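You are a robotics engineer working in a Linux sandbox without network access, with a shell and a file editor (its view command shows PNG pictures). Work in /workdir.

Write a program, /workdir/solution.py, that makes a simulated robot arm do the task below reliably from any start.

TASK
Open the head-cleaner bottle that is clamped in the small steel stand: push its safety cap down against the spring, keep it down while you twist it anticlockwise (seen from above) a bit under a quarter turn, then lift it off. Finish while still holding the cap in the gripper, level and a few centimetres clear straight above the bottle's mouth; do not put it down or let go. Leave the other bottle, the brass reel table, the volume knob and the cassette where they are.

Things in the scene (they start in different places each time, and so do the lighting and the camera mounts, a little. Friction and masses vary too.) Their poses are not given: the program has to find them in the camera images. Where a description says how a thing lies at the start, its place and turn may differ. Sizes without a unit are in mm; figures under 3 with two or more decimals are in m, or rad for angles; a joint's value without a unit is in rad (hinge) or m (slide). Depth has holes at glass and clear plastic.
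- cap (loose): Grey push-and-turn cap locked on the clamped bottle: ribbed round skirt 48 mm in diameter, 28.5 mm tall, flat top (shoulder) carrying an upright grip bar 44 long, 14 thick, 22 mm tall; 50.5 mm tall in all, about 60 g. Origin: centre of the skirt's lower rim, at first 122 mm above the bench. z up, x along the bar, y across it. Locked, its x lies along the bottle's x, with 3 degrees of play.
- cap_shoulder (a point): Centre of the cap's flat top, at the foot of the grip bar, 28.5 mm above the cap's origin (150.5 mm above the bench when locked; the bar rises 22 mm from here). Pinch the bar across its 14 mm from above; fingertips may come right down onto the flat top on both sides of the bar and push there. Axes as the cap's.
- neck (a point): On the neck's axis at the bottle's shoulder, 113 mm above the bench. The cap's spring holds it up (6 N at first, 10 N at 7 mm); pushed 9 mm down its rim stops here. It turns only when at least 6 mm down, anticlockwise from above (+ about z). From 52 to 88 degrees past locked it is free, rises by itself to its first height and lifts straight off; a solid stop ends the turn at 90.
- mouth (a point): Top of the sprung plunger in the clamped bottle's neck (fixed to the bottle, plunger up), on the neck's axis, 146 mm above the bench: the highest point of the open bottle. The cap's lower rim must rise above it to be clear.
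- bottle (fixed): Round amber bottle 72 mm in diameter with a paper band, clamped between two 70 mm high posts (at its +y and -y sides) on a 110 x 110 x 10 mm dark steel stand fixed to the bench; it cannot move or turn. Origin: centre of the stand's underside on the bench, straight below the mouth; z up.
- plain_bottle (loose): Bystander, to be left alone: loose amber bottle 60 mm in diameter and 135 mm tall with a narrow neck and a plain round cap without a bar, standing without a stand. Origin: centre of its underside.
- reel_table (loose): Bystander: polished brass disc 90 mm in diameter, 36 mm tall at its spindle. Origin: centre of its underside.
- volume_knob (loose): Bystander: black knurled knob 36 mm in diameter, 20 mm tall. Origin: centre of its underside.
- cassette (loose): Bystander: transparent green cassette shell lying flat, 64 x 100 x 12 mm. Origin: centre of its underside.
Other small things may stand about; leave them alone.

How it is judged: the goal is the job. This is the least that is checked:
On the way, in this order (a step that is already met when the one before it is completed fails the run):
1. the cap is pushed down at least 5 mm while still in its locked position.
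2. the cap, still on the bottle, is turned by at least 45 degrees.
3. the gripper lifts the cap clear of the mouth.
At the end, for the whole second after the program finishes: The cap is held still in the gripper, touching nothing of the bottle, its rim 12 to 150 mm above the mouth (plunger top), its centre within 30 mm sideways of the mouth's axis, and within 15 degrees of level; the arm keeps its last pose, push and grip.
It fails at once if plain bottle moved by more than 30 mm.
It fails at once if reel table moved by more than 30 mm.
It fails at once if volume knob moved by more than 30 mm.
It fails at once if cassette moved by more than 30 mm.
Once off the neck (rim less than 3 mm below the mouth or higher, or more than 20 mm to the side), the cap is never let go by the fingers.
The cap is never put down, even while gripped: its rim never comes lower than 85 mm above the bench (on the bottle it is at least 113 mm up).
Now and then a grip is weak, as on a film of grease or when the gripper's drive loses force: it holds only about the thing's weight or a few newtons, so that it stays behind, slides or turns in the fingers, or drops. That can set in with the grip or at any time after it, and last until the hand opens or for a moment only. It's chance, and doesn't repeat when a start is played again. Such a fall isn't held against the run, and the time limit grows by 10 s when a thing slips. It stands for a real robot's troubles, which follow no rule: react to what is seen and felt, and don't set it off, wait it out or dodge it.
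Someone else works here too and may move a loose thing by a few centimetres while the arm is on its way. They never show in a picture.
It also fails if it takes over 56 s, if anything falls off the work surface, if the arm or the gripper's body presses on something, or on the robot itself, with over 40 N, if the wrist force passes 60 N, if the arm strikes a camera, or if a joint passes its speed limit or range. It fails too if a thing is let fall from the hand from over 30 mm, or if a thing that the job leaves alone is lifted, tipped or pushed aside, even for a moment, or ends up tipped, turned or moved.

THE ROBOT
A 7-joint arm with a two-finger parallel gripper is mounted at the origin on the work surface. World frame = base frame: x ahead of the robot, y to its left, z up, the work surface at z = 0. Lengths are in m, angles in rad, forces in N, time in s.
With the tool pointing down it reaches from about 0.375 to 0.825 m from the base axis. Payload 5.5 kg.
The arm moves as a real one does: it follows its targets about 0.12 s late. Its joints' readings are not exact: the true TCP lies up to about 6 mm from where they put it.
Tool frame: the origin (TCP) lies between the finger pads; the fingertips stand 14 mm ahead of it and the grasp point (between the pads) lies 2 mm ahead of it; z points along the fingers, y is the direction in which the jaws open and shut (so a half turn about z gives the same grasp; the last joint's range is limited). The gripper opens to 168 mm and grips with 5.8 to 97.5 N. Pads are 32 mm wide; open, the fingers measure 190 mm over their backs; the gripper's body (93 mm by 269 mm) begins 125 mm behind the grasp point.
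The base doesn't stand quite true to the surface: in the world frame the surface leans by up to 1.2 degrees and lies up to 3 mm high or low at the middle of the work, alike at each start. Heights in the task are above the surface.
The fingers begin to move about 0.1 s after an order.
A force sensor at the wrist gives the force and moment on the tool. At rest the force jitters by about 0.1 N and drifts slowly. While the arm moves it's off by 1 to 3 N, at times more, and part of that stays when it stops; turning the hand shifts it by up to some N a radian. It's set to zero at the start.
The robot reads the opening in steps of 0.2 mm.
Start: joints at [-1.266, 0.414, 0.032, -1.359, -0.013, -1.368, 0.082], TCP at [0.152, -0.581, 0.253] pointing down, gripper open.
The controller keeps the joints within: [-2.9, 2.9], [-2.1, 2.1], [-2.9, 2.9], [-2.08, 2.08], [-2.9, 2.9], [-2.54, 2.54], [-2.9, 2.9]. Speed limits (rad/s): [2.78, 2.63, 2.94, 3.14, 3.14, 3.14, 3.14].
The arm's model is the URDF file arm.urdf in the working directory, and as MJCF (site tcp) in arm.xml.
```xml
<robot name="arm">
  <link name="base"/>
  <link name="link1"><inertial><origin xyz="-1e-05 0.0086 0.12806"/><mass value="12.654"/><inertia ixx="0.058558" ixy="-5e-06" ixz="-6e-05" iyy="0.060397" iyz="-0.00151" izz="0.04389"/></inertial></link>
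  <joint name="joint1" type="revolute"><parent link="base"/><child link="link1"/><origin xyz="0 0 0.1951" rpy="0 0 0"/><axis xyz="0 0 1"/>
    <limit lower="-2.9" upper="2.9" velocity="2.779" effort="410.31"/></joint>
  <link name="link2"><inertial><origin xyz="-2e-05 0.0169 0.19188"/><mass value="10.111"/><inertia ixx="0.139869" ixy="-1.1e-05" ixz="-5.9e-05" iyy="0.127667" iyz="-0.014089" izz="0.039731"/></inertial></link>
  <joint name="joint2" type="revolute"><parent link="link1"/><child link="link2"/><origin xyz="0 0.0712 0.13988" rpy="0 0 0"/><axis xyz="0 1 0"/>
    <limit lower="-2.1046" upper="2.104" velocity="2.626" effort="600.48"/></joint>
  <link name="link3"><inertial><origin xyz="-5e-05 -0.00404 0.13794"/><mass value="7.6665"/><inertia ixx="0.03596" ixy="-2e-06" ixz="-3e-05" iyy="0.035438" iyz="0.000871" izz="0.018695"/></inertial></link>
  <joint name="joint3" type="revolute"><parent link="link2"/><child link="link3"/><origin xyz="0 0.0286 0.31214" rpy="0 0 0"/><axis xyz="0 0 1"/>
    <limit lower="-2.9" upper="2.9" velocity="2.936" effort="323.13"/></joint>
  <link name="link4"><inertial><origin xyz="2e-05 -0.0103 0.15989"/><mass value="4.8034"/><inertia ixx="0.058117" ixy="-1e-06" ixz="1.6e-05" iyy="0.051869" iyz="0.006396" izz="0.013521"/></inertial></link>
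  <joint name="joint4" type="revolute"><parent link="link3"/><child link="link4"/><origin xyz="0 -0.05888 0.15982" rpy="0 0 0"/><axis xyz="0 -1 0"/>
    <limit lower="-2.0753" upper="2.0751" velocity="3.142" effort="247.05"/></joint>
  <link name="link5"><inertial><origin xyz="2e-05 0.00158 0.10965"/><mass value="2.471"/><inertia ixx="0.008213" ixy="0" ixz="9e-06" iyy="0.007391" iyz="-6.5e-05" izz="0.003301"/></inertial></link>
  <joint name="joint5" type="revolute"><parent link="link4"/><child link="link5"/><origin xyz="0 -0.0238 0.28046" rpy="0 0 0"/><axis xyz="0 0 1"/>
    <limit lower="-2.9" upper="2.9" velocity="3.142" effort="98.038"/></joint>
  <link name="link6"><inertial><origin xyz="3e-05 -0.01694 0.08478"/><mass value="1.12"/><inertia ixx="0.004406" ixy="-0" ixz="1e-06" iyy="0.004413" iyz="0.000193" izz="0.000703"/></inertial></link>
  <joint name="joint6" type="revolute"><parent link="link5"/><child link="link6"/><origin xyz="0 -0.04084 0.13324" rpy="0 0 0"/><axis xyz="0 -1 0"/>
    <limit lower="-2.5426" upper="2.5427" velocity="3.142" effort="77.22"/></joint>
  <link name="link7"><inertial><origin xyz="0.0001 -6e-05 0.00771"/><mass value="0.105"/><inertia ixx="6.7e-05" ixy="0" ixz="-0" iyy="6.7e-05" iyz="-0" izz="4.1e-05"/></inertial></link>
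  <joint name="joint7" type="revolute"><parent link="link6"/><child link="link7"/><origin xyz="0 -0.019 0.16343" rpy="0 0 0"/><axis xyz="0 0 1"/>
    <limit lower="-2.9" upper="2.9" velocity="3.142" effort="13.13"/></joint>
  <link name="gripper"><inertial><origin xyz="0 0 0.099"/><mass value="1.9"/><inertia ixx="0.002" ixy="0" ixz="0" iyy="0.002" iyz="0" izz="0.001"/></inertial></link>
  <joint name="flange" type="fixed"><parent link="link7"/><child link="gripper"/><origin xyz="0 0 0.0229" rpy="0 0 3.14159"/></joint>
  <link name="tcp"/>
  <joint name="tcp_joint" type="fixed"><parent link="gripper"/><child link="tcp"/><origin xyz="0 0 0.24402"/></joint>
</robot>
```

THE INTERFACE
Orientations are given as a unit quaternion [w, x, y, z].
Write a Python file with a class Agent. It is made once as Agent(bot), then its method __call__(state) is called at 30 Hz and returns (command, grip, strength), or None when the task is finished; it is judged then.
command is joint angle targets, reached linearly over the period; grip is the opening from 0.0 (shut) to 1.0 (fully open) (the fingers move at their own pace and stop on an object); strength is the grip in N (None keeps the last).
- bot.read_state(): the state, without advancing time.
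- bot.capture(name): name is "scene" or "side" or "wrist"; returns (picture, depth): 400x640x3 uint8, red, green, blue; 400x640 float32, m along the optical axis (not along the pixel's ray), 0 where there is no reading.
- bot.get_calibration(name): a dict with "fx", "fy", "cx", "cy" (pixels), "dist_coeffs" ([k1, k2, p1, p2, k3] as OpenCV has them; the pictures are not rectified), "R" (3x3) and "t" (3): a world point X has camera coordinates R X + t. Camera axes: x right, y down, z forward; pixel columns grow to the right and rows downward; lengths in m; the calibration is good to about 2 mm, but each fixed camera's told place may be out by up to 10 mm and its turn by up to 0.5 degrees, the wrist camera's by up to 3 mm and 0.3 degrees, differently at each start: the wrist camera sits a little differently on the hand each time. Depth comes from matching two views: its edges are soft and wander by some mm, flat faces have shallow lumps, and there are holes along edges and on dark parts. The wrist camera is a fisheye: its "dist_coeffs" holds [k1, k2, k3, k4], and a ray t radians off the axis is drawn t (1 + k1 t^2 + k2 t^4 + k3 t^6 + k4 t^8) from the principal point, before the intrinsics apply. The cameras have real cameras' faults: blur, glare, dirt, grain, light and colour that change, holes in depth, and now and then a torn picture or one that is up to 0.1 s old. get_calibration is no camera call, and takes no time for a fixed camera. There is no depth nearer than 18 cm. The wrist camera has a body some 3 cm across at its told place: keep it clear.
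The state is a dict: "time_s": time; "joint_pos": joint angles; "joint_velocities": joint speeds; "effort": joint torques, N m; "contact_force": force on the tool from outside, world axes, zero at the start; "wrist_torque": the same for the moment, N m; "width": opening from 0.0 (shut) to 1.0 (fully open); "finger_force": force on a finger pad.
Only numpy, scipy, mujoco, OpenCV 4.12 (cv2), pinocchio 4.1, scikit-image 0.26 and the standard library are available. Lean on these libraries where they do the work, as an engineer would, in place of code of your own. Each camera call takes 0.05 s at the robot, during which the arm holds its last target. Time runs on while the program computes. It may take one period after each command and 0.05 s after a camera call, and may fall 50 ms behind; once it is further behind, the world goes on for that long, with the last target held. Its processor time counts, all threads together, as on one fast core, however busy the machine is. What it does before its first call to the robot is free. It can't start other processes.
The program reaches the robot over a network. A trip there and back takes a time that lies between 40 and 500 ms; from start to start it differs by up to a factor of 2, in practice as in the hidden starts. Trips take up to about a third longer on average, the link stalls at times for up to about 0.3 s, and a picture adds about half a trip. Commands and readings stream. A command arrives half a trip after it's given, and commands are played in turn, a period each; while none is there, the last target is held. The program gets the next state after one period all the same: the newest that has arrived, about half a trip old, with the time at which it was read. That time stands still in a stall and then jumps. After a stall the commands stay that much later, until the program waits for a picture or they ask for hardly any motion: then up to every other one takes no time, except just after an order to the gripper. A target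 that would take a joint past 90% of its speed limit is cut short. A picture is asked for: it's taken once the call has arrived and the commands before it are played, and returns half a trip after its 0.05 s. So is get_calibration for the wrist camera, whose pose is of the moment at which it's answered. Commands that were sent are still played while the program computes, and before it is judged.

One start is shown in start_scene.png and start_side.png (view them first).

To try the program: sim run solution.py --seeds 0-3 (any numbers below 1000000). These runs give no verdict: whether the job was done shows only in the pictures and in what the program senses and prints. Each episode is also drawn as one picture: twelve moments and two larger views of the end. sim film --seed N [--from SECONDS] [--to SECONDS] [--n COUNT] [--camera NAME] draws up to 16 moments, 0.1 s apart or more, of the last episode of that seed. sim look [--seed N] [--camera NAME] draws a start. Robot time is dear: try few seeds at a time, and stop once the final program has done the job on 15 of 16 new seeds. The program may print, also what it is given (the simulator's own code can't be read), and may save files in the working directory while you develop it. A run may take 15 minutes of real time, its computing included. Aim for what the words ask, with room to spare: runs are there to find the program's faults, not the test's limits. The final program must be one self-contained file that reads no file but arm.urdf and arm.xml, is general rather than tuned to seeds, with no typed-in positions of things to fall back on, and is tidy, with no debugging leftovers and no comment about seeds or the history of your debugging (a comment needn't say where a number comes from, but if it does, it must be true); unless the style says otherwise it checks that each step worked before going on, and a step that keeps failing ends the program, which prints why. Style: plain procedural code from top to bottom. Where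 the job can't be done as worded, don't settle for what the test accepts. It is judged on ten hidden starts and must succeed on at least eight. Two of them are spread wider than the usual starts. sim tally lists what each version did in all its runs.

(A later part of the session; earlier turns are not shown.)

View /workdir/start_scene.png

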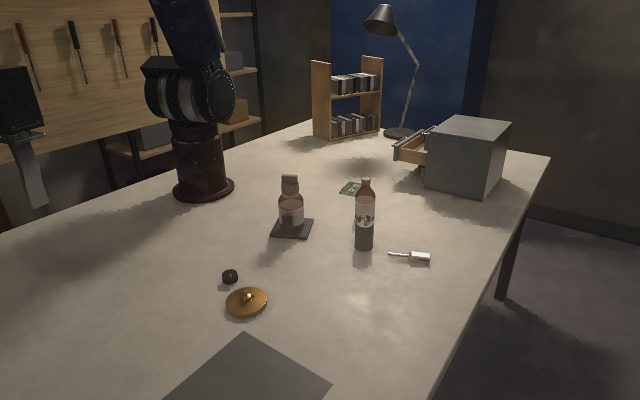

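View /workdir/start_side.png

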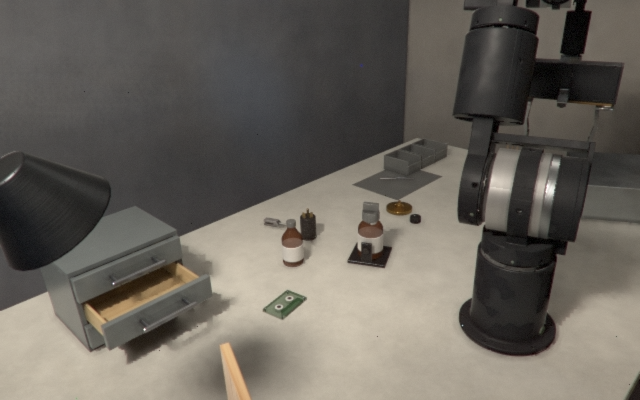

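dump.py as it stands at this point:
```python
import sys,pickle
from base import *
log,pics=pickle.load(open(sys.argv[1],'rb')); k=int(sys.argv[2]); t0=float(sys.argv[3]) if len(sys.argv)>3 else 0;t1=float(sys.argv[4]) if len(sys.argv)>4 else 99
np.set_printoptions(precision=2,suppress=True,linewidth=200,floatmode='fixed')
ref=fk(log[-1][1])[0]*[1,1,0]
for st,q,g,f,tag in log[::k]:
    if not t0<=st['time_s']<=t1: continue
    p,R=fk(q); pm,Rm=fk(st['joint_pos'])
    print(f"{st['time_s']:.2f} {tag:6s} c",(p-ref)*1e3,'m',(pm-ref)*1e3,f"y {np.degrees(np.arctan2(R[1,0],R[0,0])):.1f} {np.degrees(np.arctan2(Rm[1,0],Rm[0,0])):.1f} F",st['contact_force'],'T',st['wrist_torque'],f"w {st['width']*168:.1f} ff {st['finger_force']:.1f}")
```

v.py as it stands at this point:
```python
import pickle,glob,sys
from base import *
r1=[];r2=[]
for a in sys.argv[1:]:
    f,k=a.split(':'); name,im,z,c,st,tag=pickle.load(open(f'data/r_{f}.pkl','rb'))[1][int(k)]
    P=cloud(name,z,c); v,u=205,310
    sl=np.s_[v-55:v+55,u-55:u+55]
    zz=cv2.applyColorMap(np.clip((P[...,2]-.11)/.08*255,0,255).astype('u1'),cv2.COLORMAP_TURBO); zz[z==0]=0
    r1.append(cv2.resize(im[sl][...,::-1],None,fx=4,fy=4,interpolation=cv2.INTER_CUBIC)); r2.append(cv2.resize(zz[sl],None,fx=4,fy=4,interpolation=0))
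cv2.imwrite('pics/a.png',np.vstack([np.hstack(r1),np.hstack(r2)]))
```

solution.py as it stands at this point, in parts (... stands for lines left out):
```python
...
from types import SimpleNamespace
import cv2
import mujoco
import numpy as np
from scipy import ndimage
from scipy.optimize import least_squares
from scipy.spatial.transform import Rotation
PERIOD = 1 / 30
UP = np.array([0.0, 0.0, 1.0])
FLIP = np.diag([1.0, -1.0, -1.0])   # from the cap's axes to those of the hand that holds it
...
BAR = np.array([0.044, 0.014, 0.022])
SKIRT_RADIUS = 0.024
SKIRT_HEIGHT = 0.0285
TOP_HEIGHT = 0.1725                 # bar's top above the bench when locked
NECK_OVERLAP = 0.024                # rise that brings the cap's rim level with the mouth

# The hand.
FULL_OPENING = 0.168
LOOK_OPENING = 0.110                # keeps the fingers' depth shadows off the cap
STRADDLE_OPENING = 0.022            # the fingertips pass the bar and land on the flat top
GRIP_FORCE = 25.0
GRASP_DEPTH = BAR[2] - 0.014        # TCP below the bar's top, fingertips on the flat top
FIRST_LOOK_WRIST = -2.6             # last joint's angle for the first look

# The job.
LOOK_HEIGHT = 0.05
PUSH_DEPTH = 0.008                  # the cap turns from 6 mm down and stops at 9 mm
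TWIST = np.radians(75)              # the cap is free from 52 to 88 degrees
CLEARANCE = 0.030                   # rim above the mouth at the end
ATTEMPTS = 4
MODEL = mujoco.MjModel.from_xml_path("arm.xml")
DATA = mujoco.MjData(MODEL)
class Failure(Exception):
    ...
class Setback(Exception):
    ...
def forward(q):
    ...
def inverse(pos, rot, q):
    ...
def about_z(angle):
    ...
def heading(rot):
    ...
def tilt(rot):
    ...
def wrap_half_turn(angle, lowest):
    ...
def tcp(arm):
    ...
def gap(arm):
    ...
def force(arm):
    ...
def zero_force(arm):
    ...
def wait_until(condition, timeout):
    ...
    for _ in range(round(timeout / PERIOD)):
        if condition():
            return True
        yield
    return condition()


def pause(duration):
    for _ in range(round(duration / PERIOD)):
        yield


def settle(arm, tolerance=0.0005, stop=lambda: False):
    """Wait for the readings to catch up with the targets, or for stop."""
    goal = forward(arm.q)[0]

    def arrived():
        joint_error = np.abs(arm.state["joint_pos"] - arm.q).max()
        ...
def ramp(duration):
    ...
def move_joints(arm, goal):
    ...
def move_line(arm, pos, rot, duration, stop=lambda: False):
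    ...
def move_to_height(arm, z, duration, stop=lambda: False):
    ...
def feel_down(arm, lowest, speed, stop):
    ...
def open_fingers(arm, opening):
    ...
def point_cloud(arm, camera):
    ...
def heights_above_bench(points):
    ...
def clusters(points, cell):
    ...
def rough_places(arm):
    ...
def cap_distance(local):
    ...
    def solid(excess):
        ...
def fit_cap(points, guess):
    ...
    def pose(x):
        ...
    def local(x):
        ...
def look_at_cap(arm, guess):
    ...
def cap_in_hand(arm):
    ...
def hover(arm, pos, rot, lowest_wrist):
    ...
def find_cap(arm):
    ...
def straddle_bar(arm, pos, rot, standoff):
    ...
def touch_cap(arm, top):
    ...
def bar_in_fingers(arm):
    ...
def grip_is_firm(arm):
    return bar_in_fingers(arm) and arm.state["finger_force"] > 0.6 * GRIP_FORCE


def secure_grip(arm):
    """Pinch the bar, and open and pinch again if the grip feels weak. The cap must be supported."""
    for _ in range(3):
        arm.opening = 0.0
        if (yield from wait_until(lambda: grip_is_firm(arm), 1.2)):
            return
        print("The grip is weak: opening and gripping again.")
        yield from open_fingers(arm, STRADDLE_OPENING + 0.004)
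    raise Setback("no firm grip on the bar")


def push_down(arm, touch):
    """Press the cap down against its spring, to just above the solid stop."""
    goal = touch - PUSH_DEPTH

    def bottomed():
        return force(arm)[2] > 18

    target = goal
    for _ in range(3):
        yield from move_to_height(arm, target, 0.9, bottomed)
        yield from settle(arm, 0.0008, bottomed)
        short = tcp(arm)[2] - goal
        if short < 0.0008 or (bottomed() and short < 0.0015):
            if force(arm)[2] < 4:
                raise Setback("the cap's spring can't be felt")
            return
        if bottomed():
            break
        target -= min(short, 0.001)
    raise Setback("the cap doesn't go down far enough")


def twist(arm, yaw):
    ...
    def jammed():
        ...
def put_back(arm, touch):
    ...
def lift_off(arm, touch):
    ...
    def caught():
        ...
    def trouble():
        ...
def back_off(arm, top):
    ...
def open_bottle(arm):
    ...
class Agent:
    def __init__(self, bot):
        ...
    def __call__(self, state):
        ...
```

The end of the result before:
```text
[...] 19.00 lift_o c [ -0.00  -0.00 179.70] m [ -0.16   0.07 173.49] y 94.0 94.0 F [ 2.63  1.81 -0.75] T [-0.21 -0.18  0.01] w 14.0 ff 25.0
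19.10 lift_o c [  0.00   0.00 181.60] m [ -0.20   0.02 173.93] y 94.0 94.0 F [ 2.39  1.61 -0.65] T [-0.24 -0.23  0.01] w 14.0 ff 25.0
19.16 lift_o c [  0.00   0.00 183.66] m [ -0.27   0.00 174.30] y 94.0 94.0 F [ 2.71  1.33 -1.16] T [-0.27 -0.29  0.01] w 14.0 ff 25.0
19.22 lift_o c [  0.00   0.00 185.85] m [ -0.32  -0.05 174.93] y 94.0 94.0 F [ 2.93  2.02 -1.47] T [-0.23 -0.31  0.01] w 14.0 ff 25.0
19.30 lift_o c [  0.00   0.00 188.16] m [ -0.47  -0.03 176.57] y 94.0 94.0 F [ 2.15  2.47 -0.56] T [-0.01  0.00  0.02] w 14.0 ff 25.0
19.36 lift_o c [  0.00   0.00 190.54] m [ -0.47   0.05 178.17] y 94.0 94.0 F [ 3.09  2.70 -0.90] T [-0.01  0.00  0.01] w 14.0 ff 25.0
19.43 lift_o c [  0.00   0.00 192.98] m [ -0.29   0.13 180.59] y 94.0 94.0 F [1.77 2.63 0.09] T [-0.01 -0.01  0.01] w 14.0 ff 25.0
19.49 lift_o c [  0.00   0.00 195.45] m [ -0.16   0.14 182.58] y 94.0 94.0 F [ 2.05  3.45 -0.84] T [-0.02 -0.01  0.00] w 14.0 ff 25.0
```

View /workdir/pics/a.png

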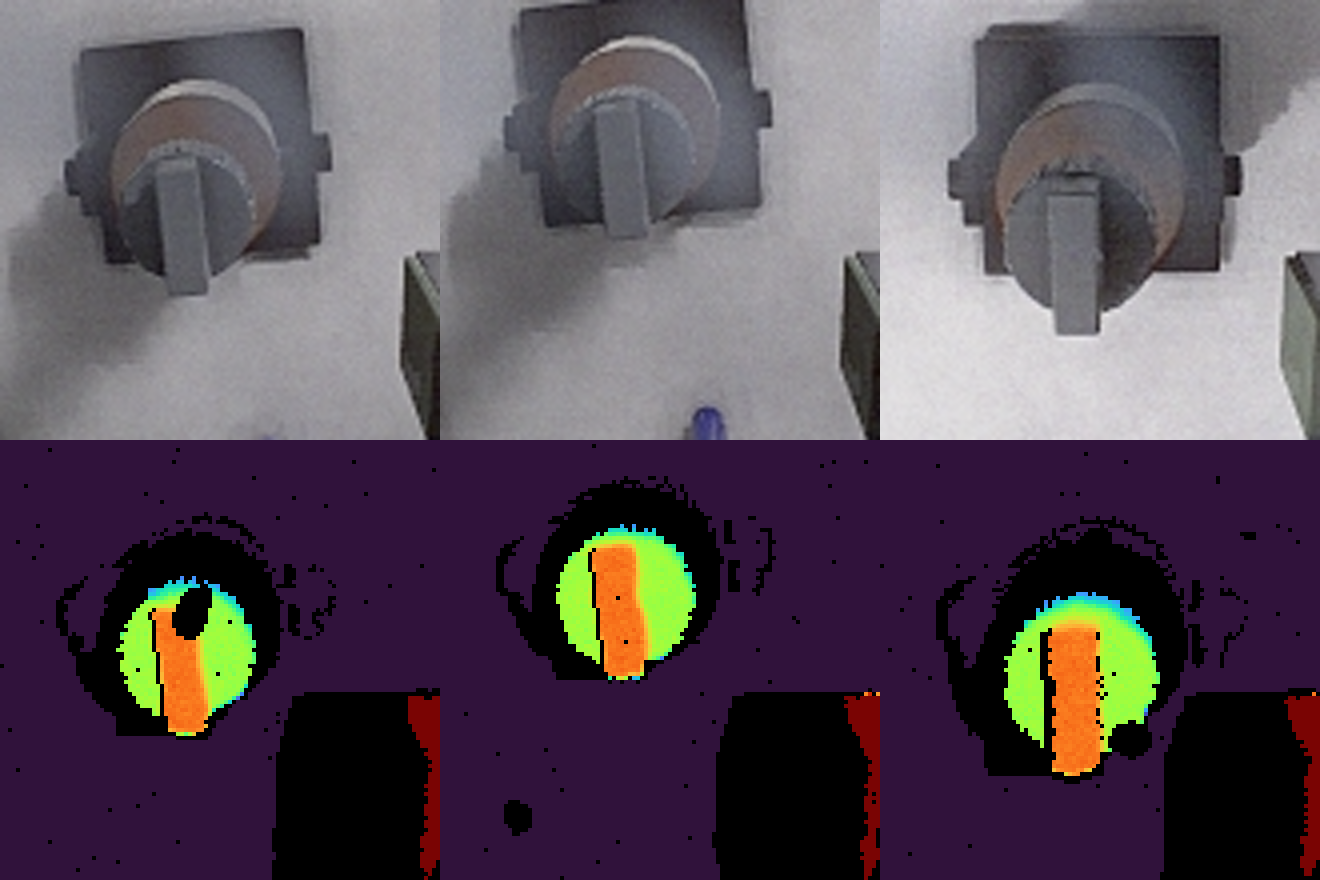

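```bash
cd /workdir; python3 - <<'E'
s=open('solution.py').read()
s=s.replace("LOOK_OPENING = 0.110 ","LOOK_OPENING = 0.130 ")
s=s.replace("> 0.6 * GRIP_FORCE","> 0.75 * GRIP_FORCE")
s=s.replace('''        arm.opening = 0.0
        if (yield from wait_until(lambda: grip_is_firm(arm), 1.2)):
            return
''','''        if arm.opening > 0:
            arm.opening = 0.0
            yield from wait_until(lambda: grip_is_firm(arm), 1.3)
        if grip_is_firm(arm):
            return
''')
s=s.replace('''    target = goal
''','''    target = goal - 0.0004          # the arm gives way a little under the spring's force
''').replace("settle(arm, 0.0008, bottomed)","settle(arm, 0.001, bottomed)")
s=s.replace('''def pause(duration):
    for _ in range(round(duration / PERIOD)):
        yield


''','')
open('solution.py','w').write(s)
E
cat > f_weak.py <<'E'
def fault_in(s,st):
    if s.n==0 and _G['tag']=='lift_o' and forward(st['joint_pos'])[0][2]>_G['touch']+0.035: s.n=1
    if s.n==1:
        if s.arm.opening>0: s.n=2
        else: st['finger_force']=3.0
    return st
E
cat solution.py harness.py f_drop.py > dev.py; sim run dev.py --seeds 9-11;  cat solution.py harness.py f_weak.py > dev2.py; sim run dev2.py --seeds 12-13
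```

```text
seed 9: ran (35.61 s, 0.12 s of it while the program computed)
  peaks (forces smoothed over 0.04 s; joint_speed as a share of its limit): {'wrist_N': 10.41, 'joint_speed': 0.71}
  printed:
    [0.0] rough_places [[0.538, -0.0643, 0.1725]]
    [3.4] look_at_cap [ 0.5295 -0.0687  0.1727] 19.4 0.1
    [6.1] look_at_cap [ 0.5317 -0.0706  0.1726] 20.4 0.7
    [10.5] touch_cap 0.1640463792197927 [0.0013 0.0009 0.    ]
    [12.1] push_down depth 7.6 [-1.6 -2.5  8.7]
    [14.4] twist depth 7.8 [-0.7 -0.7  8.8]
    [17.3] cap_in_hand [0.0049, 0.0001]
    [17.3] cap_in_hand [0.005, 0.0025]
    [18.9] cap_in_hand None
    [18.9] cap_in_hand None
    [23.0] Setback: the cap wasn't held firmly.
    [25.5] look_at_cap [ 0.5409 -0.0636  0.1723] 102.0 15.6
    [32.7] cap_in_hand [0.0004, 0.0054]
    [32.7] cap_in_hand [0.0004, 0.0019]
    [34.1] lift_off 0.02965411265596884 [ 0.0013  0.0009 -0.0006]
    [34.1] Done: the cap is held 30 mm above the mouth.
    [34.1] saved 478278
seed 10: ran (20.12 s, 0.12 s of it while the program computed)
  peaks (forces smoothed over 0.04 s; joint_speed as a share of its limit): {'wrist_N': 10.2, 'joint_speed': 0.7}
  printed:
    [0.0] rough_places [[0.5097, 0.055, 0.1725]]
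    [3.6] look_at_cap [0.5076 0.0393 0.1687] 154.5 0.6
    [6.9] look_at_cap [0.5074 0.0448 0.1687] 154.6 0.8
    [10.8] touch_cap 0.16307660477330044 [-0.0011 -0.0025  0.    ]
    [12.3] push_down depth 7.5 [-0.2 -2.5 10. ]
    [14.6] twist depth 7.9 [ 1.  -0.4  9.6]
    [17.5] cap_in_hand [-0.0005, 0.028]
    [17.5] cap_in_hand [-0.0003, 0.003]
    [18.6] lift_off 0.030217800293343176 [-0.0011 -0.0025  0.0024]
    [18.6] Done: the cap is held 30 mm above the mouth.
    [18.6] saved 493851
seed 11: ran (20.55 s, 0.11 s of it while the program computed)
  peaks (forces smoothed over 0.04 s; joint_speed as a share of its limit): {'wrist_N': 10.52, 'joint_speed': 0.7}
  printed:
    [0.0] rough_places [[0.4863, 0.0787, 0.1725]]
    [3.8] look_at_cap [0.4871 0.0761 0.1678] 148.1 0.7
    [7.1] look_at_cap [0.4813 0.0762 0.168 ] 147.5 1.1
    [11.1] touch_cap 0.16254760937259427 [-0.0027  0.0011  0.    ]
    [12.7] push_down depth 7.6 [-1.4 -2.5  9.8]
    [15.0] twist depth 7.9 [ 0.2  1.3 10.6]
    [17.9] cap_in_hand [-0.0003, 0.005]
    [17.9] cap_in_hand [-0.0002, 0.0063]
    [19.0] lift_off 0.030139112641249327 [-0.0027  0.0011  0.0025]
    [19.0] Done: the cap is held 30 mm above the mouth.
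    [19.0] saved 433541
seed 9 drawn, picture: /workdir/pics/film_14_9.png
seed 10 drawn, picture: /workdir/pics/film_14_10.png
seed 11 drawn, picture: /workdir/pics/film_14_11.png
3 run
seed 12: ran (36.22 s, 0.15 s of it while the program computed)
  peaks (forces smoothed over 0.04 s; joint_speed as a share of its limit): {'wrist_N': 10.26, 'joint_speed': 0.71}
  printed:
    [0.0] rough_places [[0.5619, -0.082, 0.1725]]
    [3.0] look_at_cap [ 0.5539 -0.0938  0.1736] 156.4 0.5
    [6.2] look_at_cap [ 0.557  -0.0932  0.1736] 157.2 1.0
    [10.7] touch_cap 0.1643899777170773 [ 0.0012 -0.001   0.    ]
    [12.2] push_down depth 7.6 [-2.3 -2.9  9.6]
    [14.5] twist depth 7.8 [-0.4  0.3 10. ]
    [17.1] cap_in_hand [-0.0002, 0.0092]
    [17.1] cap_in_hand [0.0001, 0.0108]
    [24.2] cap_in_hand [-0.0003, 0.0089]
    [24.2] Setback: the cap wasn't held firmly.
    [27.1] look_at_cap [ 0.5555 -0.0948  0.1726] 50.5 0.4
    [33.6] cap_in_hand [0.0015, 0.0216]
    [33.6] cap_in_hand [0.0013, 0.013]
    [34.7] lift_off 0.028673521798137223 [ 0.0012 -0.001  -0.0012]
    [34.7] Done: the cap is held 29 mm above the mouth.
    [34.7] saved 458876
seed 13: ran (36.21 s, 0.05 s of it while the program computed)
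  peaks (forces smoothed over 0.04 s; joint_speed as a share of its limit): {'wrist_N': 10.39, 'joint_speed': 0.71}
  printed:
    [0.0] rough_places [[0.5007, -0.0356, 0.1725]]
    [3.6] look_at_cap [ 0.4967 -0.037   0.1711] 163.9 0.7
    [6.4] look_at_cap [ 0.4973 -0.0411  0.1717] 163.8 1.0
    [10.5] touch_cap 0.16353171330696603 [0.001  0.0017 0.    ]
    [12.1] push_down depth 7.7 [-0.9 -2.3  9.8]
    [14.5] twist depth 7.9 [1.3 0.1 9.7]
    [17.0] cap_in_hand [-0.0004, 0.0035]
    [17.0] cap_in_hand [-0.0001, 0.0094]
    [24.1] cap_in_hand [-0.0003, 0.0057]
    [24.1] Setback: the cap wasn't held firmly.
    [27.1] look_at_cap [ 0.4961 -0.0392  0.1715] 59.9 0.8
    [33.8] cap_in_hand [0.0008, 0.0055]
    [33.8] cap_in_hand [0.0008, 0.0228]
    [34.7] lift_off 0.02910494993292729 [ 0.001   0.0017 -0.0002]
    [34.7] Done: the cap is held 29 mm above the mouth.
    [34.7] saved 442610
seed 12 drawn, picture: /workdir/pics/film_16_12.png
seed 13 drawn, picture: /workdir/pics/film_16_13.png
2 run
```

```bash
cd /workdir; python3 dump.py data/r_478278.pkl 4 14.5 33; sim film --seed 9 --from 15.5 --to 31 --n 16 --camera side; python3 v.py 478278:4 478278:6 478278:-3
```

View /workdir/pics/a.png

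```text
14.59 lift_o c [ -9.16  -5.44 157.55] m [ -8.61  -5.95 156.20] y 95.4 95.2 F [-1.66  0.15  9.85] T [-0.04 -0.03 -0.05] w 14.0 ff 25.5
14.72 lift_o c [ -9.16  -5.44 159.78] m [ -8.62  -5.95 156.18] y 95.4 95.2 F [-1.75  0.21  9.53] T [-0.05 -0.00 -0.03] w 14.0 ff 25.5
14.85 lift_o c [ -9.16  -5.44 162.29] m [ -8.61  -5.97 156.20] y 95.4 95.2 F [-1.51  0.35  9.89] T [-0.04 -0.00 -0.04] w 14.0 ff 25.5
14.99 lift_o c [ -9.16  -5.44 164.64] m [ -8.61  -5.97 156.20] y 95.4 95.2 F [-1.64  0.32  9.69] T [-0.05 -0.03 -0.04] w 14.0 ff 25.5
15.12 lift_o c [ -9.16  -5.44 166.37] m [ -8.92  -5.94 156.62] y 95.4 95.2 F [0.67 0.38 9.35] T [-0.05 -0.67 -0.03] w 14.0 ff 25.6
15.26 lift_o c [ -9.16  -5.44 167.05] m [ -9.13  -5.95 158.47] y 95.4 95.2 F [-0.01  0.82  7.90] T [ 0.11 -0.57 -0.04] w 14.0 ff 25.5
15.39 lift_o c [ -9.16  -5.44 167.84] m [ -9.27  -5.96 160.71] y 95.4 95.2 F [-0.70  0.83  6.58] T [ 0.13 -0.47 -0.03] w 14.0 ff 25.4
15.52 lift_o c [ -9.16  -5.44 170.07] m [ -9.34  -6.05 162.25] y 95.4 95.2 F [-0.81  1.17  5.86] T [ 0.12 -0.40 -0.02] w 14.0 ff 25.4
15.66 lift_o c [ -9.16  -5.44 173.48] m [ -9.43  -6.05 162.90] y 95.4 95.2 F [-0.18  0.71  5.67] T [ 0.00 -0.46 -0.03] w 14.0 ff 25.4
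15.78 lift_o c [ -9.16  -5.44 177.83] m [ -9.55  -6.02 163.67] y 95.4 95.2 F [-0.06  0.73  5.00] T [ 0.05 -0.56 -0.03] w 14.0 ff 25.3
15.92 lift_o c [ -9.16  -5.44 182.85] m [ -9.78  -6.04 166.11] y 95.4 95.3 F [ 3.21  2.22 -3.29] T [ 0.68 -1.36 -0.03] w 14.0 ff 25.0
16.05 lift_o c [ -9.16  -5.44 188.31] m [ -9.62  -6.12 171.66] y 95.4 95.3 F [ 0.01  1.71 -1.18] T [ 0.44 -0.67 -0.03] w 14.0 ff 25.0
16.18 lift_o c [ -9.16  -5.44 193.96] m [ -9.79  -6.24 177.50] y 95.4 95.4 F [-2.43  0.85 -1.31] T [ 0.01 -0.00 -0.04] w 14.0 ff 25.0
16.32 lift_o c [ -9.16  -5.44 199.55] m [ -9.50  -5.94 183.15] y 95.4 95.4 F [-1.67  0.26 -0.77] T [ 0.00 -0.02 -0.04] w 14.0 ff 25.0
16.46 lift_o c [ -9.16  -5.44 204.82] m [ -9.35  -5.71 188.65] y 95.4 95.4 F [-1.52  1.40 -0.98] T [-0.01 -0.02 -0.03] w 14.0 ff 25.0
16.59 lift_o c [ -9.16  -5.44 209.54] m [ -9.21  -5.65 194.42] y 95.4 95.4 F [-1.38  0.41 -1.49] T [-0.01 -0.02 -0.03] w 14.0 ff 25.0
16.70 lift_o c [ -9.16  -5.44 213.45] m [ -9.16  -5.54 198.99] y 95.4 95.4 F [-1.30  0.57 -1.61] T [-0.01 -0.01 -0.03] w 14.0 ff 25.0
16.85 lift_o c [ -9.16  -5.44 216.30] m [ -9.16  -5.56 204.93] y 95.4 95.4 F [-1.31  0.16 -0.78] T [-0.02 -0.01 -0.02] w 14.0 ff 25.0
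16.97 lift_o c [ -9.16  -5.44 217.84] m [ -9.13  -5.50 209.09] y 95.4 95.4 F [-1.95  0.17 -1.42] T [-0.00 -0.03 -0.03] w 14.0 ff 25.0
17.09 lift_o c [ -9.16  -5.44 218.05] m [ -9.13  -5.55 212.83] y 95.4 95.4 F [-1.53 -0.09 -1.16] T [-0.01 -0.01 -0.03] w 14.0 ff 9.1
17.26 lift_o c [ -9.16  -5.44 218.05] m [ -9.10  -5.51 216.45] y 95.4 95.4 F [-1.75  0.43 -1.22] T [-0.01 -0.01 -0.03] w 14.0 ff 25.0
18.61 lift_o c [ -9.16  -5.44 218.07] m [ -9.19  -5.44 218.00] y 95.4 95.4 F [-1.65  0.42 -0.88] T [-0.01 -0.01 -0.03] w 14.0 ff 25.0
18.74 lift_o c [ -9.16  -5.44 218.22] m [ -9.20  -5.52 218.00] y 95.4 95.4 F [-1.68  0.46 -0.53] T [-0.01 -0.02 -0.02] w 14.0 ff 25.0
18.88 lift_o c [ -9.16  -5.44 218.42] m [ -9.17  -5.49 218.03] y 95.4 95.4 F [-1.47  0.58  0.08] T [-0.02 -0.01 -0.03] w 14.7 ff 0.0
22.68 put_ba c [ -9.16  -5.44 215.75] m [ -9.12  -5.50 218.57] y 95.4 95.4 F [-1.58  0.35 -0.11] T [-0.00 -0.01 -0.03] w 16.9 ff 0.0
22.82 put_ba c [ -9.16  -5.44 215.57] m [ -9.07  -5.46 218.59] y 95.4 95.4 F [-1.43  0.39 -0.11] T [-0.01 -0.01 -0.03] w 16.9 ff 0.0
22.94 put_ba c [ -9.16  -5.44 215.57] m [ -9.08  -5.50 218.60] y 95.4 95.4 F [-1.65  0.64 -0.29] T [-0.01 -0.01 -0.03] w 9.5 ff 0.0
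23.09 back_o c [ -9.16  -5.44 215.57] m [ -9.03  -5.48 218.35] y 95.4 95.4 F [-2.00 -0.23  0.41] T [-0.01 -0.01 -0.04] w 0.5 ff 0.0
23.23 back_o c [ -9.16  -5.44 215.57] m [ -9.04  -5.51 217.46] y 95.4 95.4 F [-1.86  0.32 -0.60] T [ 0.00 -0.00 -0.03] w 0.5 ff 0.0
23.35 back_o c [ -9.16  -5.44 215.57] m [ -9.04  -5.49 216.92] y 95.4 95.4 F [-1.68  0.11 -0.15] T [-0.02 -0.01 -0.03] w 1.4 ff 0.0
23.48 back_o c [ -9.16  -5.44 215.57] m [ -9.15  -5.47 216.17] y 95.4 95.4 F [-1.77  0.60  0.02] T [-0.01 -0.01 -0.04] w 24.1 ff 0.0
23.62 back_o c [ -9.16  -5.44 215.65] m [ -9.24  -5.43 215.71] y 95.4 95.4 F [-1.52  0.05 -0.28] T [-0.01 -0.02 -0.03] w 31.6 ff 0.0
23.76 back_o c [ -9.16  -5.44 216.24] m [ -9.19  -5.46 215.64] y 95.4 95.4 F [-1.49  0.34 -0.24] T [ 0.00 -0.01 -0.03] w 32.0 ff 0.0
23.89 back_o c [ -9.16  -5.44 217.25] m [ -9.19  -5.45 215.60] y 95.4 95.4 F [-1.69  0.20 -0.24] T [-0.01 -0.02 -0.03] w 32.0 ff 0.0
24.02 back_o c [ -9.16  -5.44 218.49] m [ -9.19  -5.46 215.63] y 95.4 95.4 F [-1.62  0.46  0.08] T [-0.00 -0.01 -0.03] w 32.0 ff 0.0
24.16 back_o c [ -9.16  -5.44 219.77] m [ -9.10  -5.24 215.60] y 95.4 95.4 F [-1.76  0.25 -0.15] T [ 0.00 -0.01 -0.02] w 32.0 ff 0.0
24.28 back_o c [ -9.16  -5.44 220.91] m [ -9.11  -5.20 215.62] y 95.4 95.4 F [-1.56  0.33 -0.06] T [-0.00 -0.02 -0.02] w 32.0 ff 0.0
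24.43 back_o c [ -9.16  -5.44 221.73] m [ -9.80  -5.16 216.28] y 95.4 95.4 F [-1.46  0.32 -0.43] T [-0.01  0.00 -0.03] w 32.0 ff 0.0
24.55 back_o c [ -9.16  -5.44 222.05] m [ -9.47  -5.21 217.72] y 95.4 95.4 F [-1.54  0.52 -0.89] T [-0.01 -0.03 -0.04] w 32.0 ff 0.0
24.69 back_o c [ -9.16  -5.44 222.05] m [ -9.28  -5.26 219.59] y 95.4 95.4 F [-1.90  0.25  0.00] T [-0.01 -0.01 -0.03] w 32.0 ff 0.0
24.82 back_o c [ -9.16  -5.44 222.05] m [ -9.09  -5.27 221.26] y 95.4 95.4 F [-1.70  0.76 -0.57] T [-0.00 -0.01 -0.03] w 32.0 ff 0.0
24.96 back_o c [ -9.16  -5.44 222.05] m [ -9.06  -5.29 221.91] y 95.4 95.4 F [-1.75  0.52  0.18] T [-0.00 -0.02 -0.02] w 32.9 ff 0.0
25.09 back_o c [ -9.16  -5.44 222.05] m [ -9.13  -5.28 221.94] y 95.4 95.4 F [-1.80  0.41  0.08] T [-0.00 -0.01 -0.03] w 55.7 ff 0.0
25.23 back_o c [ -9.16  -5.44 222.05] m [ -9.15  -5.31 221.95] y 95.4 95.4 F [-1.94  0.24 -0.21] T [-0.01 -0.01 -0.03] w 84.8 ff 0.0
25.36 back_o c [ -9.16  -5.44 222.05] m [ -9.17  -5.26 221.93] y 95.4 95.4 F [-1.86  0.34  0.01] T [-0.00 -0.01 -0.03] w 113.8 ff 0.0
25.49 look_a c [ -9.01  -5.34 222.01] m [ -9.18  -5.27 221.92] y 95.4 95.4 F [-1.80  0.33 -0.24] T [ 0.00 -0.01 -0.04] w 128.9 ff 0.0
26.27 look_a c [ -5.96  -3.38 221.36] m [ -8.98  -5.15 222.08] y 96.4 95.4 F [-1.97  0.27 -0.44] T [ 0.00 -0.02 -0.03] w 130.1 ff 0.0
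26.42 look_a c [ -0.43   0.07 220.49] m [ -8.94  -5.16 222.10] y 98.1 95.4 F [-2.14  0.48 -0.56] T [-0.00  0.00 -0.04] w 130.1 ff 0.0
26.55 look_a c [  5.67   3.98 220.10] m [ -9.03  -5.06 224.74] y 99.9 95.6 F [-3.14 -0.27  0.81] T [-0.02  0.11 -0.03] w 130.1 ff 0.0
26.66 look_a c [ 10.51   7.43 220.26] m [ -5.27  -4.48 226.19] y 101.4 96.4 F [-2.42  0.03 -0.02] T [-0.04 -0.04 -0.03] w 130.1 ff 0.0
26.82 look_a c [ 12.47   8.96 220.46] m [  1.91   0.26 224.02] y 102.0 98.4 F [-1.13 -1.47 -0.31] T [ 0.10 -0.23 -0.03] w 130.1 ff 0.0
26.95 look_a c [ 12.47   8.96 220.46] m [  8.37   5.25 221.79] y 102.0 100.2 F [-0.06  0.11  0.97] T [ 0.22 -0.38 -0.03] w 130.1 ff 0.0
27.07 look_a c [ 12.47   8.96 220.46] m [ 12.04   8.84 220.01] y 102.0 101.4 F [-0.18 -0.00 -0.15] T [ 0.31 -0.46 -0.02] w 130.1 ff 0.0
27.21 look_a c [ 12.47   8.96 220.46] m [ 13.55  10.39 219.41] y 102.0 102.0 F [-0.79  0.87 -0.86] T [ 0.38 -0.54 -0.03] w 130.1 ff 0.0
27.35 look_a c [ 12.47   8.96 220.46] m [ 12.40   9.41 220.00] y 102.0 102.0 F [-1.71  0.54 -0.09] T [ 0.30 -0.46 -0.03] w 130.1 ff 0.0
27.48 stradd c [ 12.43   8.94 220.29] m [ 12.33   9.17 220.09] y 102.0 102.0 F [-1.62  0.58  0.19] T [ 0.30 -0.47 -0.02] w 130.1 ff 0.0
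27.62 stradd c [ 11.66   8.38 216.87] m [ 12.32   9.07 220.12] y 102.0 102.0 F [-1.53  0.39  0.23] T [ 0.31 -0.47 -0.02] w 130.1 ff 0.0
27.76 stradd c [ 10.23   7.35 210.60] m [ 12.34   9.02 220.15] y 102.0 102.0 F [-1.77  0.45 -0.29] T [ 0.32 -0.47 -0.02] w 130.1 ff 0.0
27.88 stradd c [  8.63   6.20 203.55] m [ 12.40   8.93 220.31] y 102.0 102.0 F [-1.73  0.57 -0.30] T [ 0.32 -0.47 -0.03] w 121.1 ff 0.0
28.02 stradd c [  7.32   5.26 197.80] m [ 11.53   8.77 216.75] y 102.0 102.0 F [-1.58  0.32 -0.21] T [ 0.31 -0.50 -0.02] w 90.2 ff 0.0
28.15 stradd c [  6.78   4.87 195.42] m [  9.72   8.59 210.48] y 102.0 102.1 F [-1.91  0.09 -0.46] T [ 0.31 -0.45 -0.03] w 62.7 ff 0.0
28.28 stradd c [  6.78   4.87 195.42] m [  8.64   7.80 204.29] y 102.0 102.1 F [-1.47  0.08 -0.44] T [ 0.32 -0.47 -0.02] w 33.6 ff 0.0
28.42 stradd c [  6.78   4.87 195.42] m [  7.31   6.02 199.28] y 102.0 102.0 F [-1.58  0.12  0.27] T [ 0.30 -0.46 -0.02] w 22.8 ff 0.0
28.54 stradd c [  6.78   4.87 195.42] m [  6.81   4.95 197.10] y 102.0 102.0 F [-1.70 -0.05 -0.65] T [ 0.31 -0.46 -0.02] w 22.1 ff 0.0
28.68 stradd c [  6.78   4.87 195.42] m [  6.94   4.84 196.18] y 102.0 101.9 F [-1.40  0.27 -0.06] T [ 0.31 -0.47 -0.02] w 22.1 ff 0.0
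28.82 stradd c [  6.67   4.79 194.92] m [  6.89   4.79 195.72] y 102.0 101.9 F [-1.84  0.27 -0.06] T [ 0.30 -0.48 -0.03] w 22.1 ff 0.0
28.95 stradd c [  6.21   4.46 192.88] m [  6.87   4.82 195.59] y 102.0 102.0 F [-1.88  0.21 -0.00] T [ 0.31 -0.47 -0.02] w 22.1 ff 0.0
29.08 stradd c [  5.47   3.93 189.63] m [  6.95   4.82 195.54] y 102.0 102.0 F [-1.45  0.45  0.21] T [ 0.32 -0.49 -0.02] w 22.1 ff 0.0
29.20 stradd c [  4.54   3.27 185.57] m [  6.80   4.81 194.81] y 102.0 102.0 F [-1.58  0.70 -0.04] T [ 0.31 -0.47 -0.03] w 22.1 ff 0.0
29.33 stradd c [  3.52   2.53 181.07] m [  6.23   4.34 192.91] y 102.0 101.9 F [-2.39 -0.17 -0.32] T [ 0.32 -0.47 -0.02] w 22.1 ff 0.0
29.47 stradd c [  2.49   1.79 176.52] m [  5.48   3.74 189.76] y 102.0 101.9 F [-0.97 -0.74  0.15] T [ 0.31 -0.48 -0.02] w 22.1 ff 0.0
29.62 stradd c [  1.53   1.10 172.30] m [  4.37   3.02 185.14] y 102.0 101.9 F [-1.02 -0.48  0.49] T [ 0.32 -0.47 -0.02] w 22.1 ff 0.0
29.75 stradd c [  0.74   0.53 168.82] m [  3.33   2.34 180.63] y 102.0 101.9 F [-2.40  0.47  1.05] T [ 0.31 -0.47 -0.02] w 22.1 ff 0.0
29.88 stradd c [  0.20   0.14 166.44] m [  2.36   1.63 176.39] y 102.0 102.0 F [-1.84  0.21  0.16] T [ 0.31 -0.47 -0.03] w 22.1 ff 0.0
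29.99 stradd c [  0.00  -0.00 165.56] m [  1.49   1.04 172.71] y 102.0 102.0 F [-1.40  1.18  0.34] T [ 0.30 -0.47 -0.01] w 22.1 ff 0.0
30.14 stradd c [  0.00  -0.00 165.56] m [  0.61   0.39 168.79] y 102.0 102.0 F [-1.52  0.29  0.37] T [ 0.31 -0.47 -0.02] w 22.1 ff 0.0
30.29 secure c [  0.00  -0.00 165.56] m [  0.05   0.02 166.30] y 102.0 101.9 F [-1.10  0.32 -0.19] T [ 0.32 -0.47 -0.02] w 22.1 ff 0.0
30.42 secure c [  0.00  -0.00 165.56] m [ -0.06  -0.11 165.61] y 102.0 102.0 F [-1.40  0.11 -0.13] T [ 0.31 -0.47 -0.02] w 22.1 ff 0.0
30.55 secure c [  0.00  -0.00 165.56] m [  0.03  -0.10 165.60] y 102.0 101.9 F [-1.51  0.32  0.04] T [ 0.31 -0.46 -0.03] w 22.1 ff 0.0
30.65 secure c [  0.00  -0.00 165.56] m [  0.04  -0.12 165.61] y 102.0 101.9 F [-1.82  0.40  0.00] T [ 0.31 -0.47 -0.02] w 19.4 ff 0.0
30.82 lift_o c [ -0.00   0.00 166.39] m [  0.03  -0.11 165.59] y 102.0 102.0 F [-2.32  0.66  0.25] T [ 0.31 -0.23 -0.06] w 14.0 ff 25.0
30.95 lift_o c [ -0.00   0.00 168.68] m [  0.03  -0.12 165.61] y 102.0 101.9 F [-2.44  0.23  0.39] T [ 0.30 -0.25 -0.07] w 14.0 ff 25.0
31.08 lift_o c [ -0.00   0.00 172.19] m [  0.02  -0.13 165.59] y 102.0 101.9 F [-2.46  0.48  0.56] T [ 0.31 -0.24 -0.07] w 14.0 ff 25.0
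31.22 lift_o c [  0.00  -0.00 176.66] m [  0.01  -0.11 165.60] y 102.0 101.9 F [-2.58  0.56  0.03] T [ 0.32 -0.24 -0.07] w 14.0 ff 25.0
31.34 lift_o c [  0.00  -0.00 181.83] m [ -0.24  -0.20 165.98] y 102.0 101.9 F [ 2.02 -0.13 -2.23] T [ 0.30 -1.82  0.20] w 14.0 ff 25.0
31.49 lift_o c [  0.00  -0.00 187.45] m [  0.01  -0.34 170.62] y 102.0 101.9 F [ 2.12  2.61 -2.00] T [ 1.14 -1.80 -0.02] w 14.0 ff 25.0
31.62 lift_o c [  0.00  -0.00 193.26] m [  0.57  -0.38 175.88] y 102.0 101.9 F [ 3.09  5.81 -3.20] T [ 1.66 -1.99 -0.07] w 14.0 ff 25.0
31.75 lift_o c [  0.00  -0.00 199.01] m [  0.39  -0.63 181.34] y 102.0 101.9 F [-2.83  0.19 -0.66] T [ 0.23 -0.47 -0.00] w 14.0 ff 25.0
31.88 lift_o c [  0.00  -0.00 204.44] m [ -0.80  -0.93 187.21] y 102.0 102.0 F [-2.06  0.37 -1.19] T [ 0.35 -0.51 -0.02] w 14.0 ff 25.0
32.02 lift_o c [  0.00  -0.00 209.29] m [ -0.21  -1.04 193.58] y 102.0 102.0 F [-1.10  0.07 -0.75] T [ 0.35 -0.52 -0.02] w 14.0 ff 25.0
32.15 lift_o c [ -0.00   0.00 213.31] m [ -0.04  -0.76 199.55] y 102.0 102.0 F [-1.55  1.16 -0.98] T [ 0.35 -0.52 -0.03] w 14.0 ff 25.0
32.27 lift_o c [ -0.00   0.00 216.25] m [ -0.03  -0.58 204.27] y 102.0 101.9 F [-1.90  0.19 -0.76] T [ 0.34 -0.52 -0.02] w 14.0 ff 25.0
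32.42 lift_o c [ -0.00   0.00 217.84] m [ -0.00  -0.42 209.96] y 102.0 101.9 F [-1.76  0.19 -0.82] T [ 0.35 -0.51 -0.02] w 14.0 ff 25.0
32.55 lift_o c [  0.00   0.00 218.05] m [ -0.01  -0.36 213.59] y 102.0 101.9 F [-1.86  0.52 -0.45] T [ 0.35 -0.51 -0.03] w 14.0 ff 25.0
32.67 lift_o c [  0.00   0.00 218.05] m [ -0.03  -0.36 216.26] y 102.0 101.9 F [-1.73  0.49 -1.01] T [ 0.35 -0.51 -0.03] w 14.0 ff 25.0
picture: /workdir/pics/part_0_9.png
```

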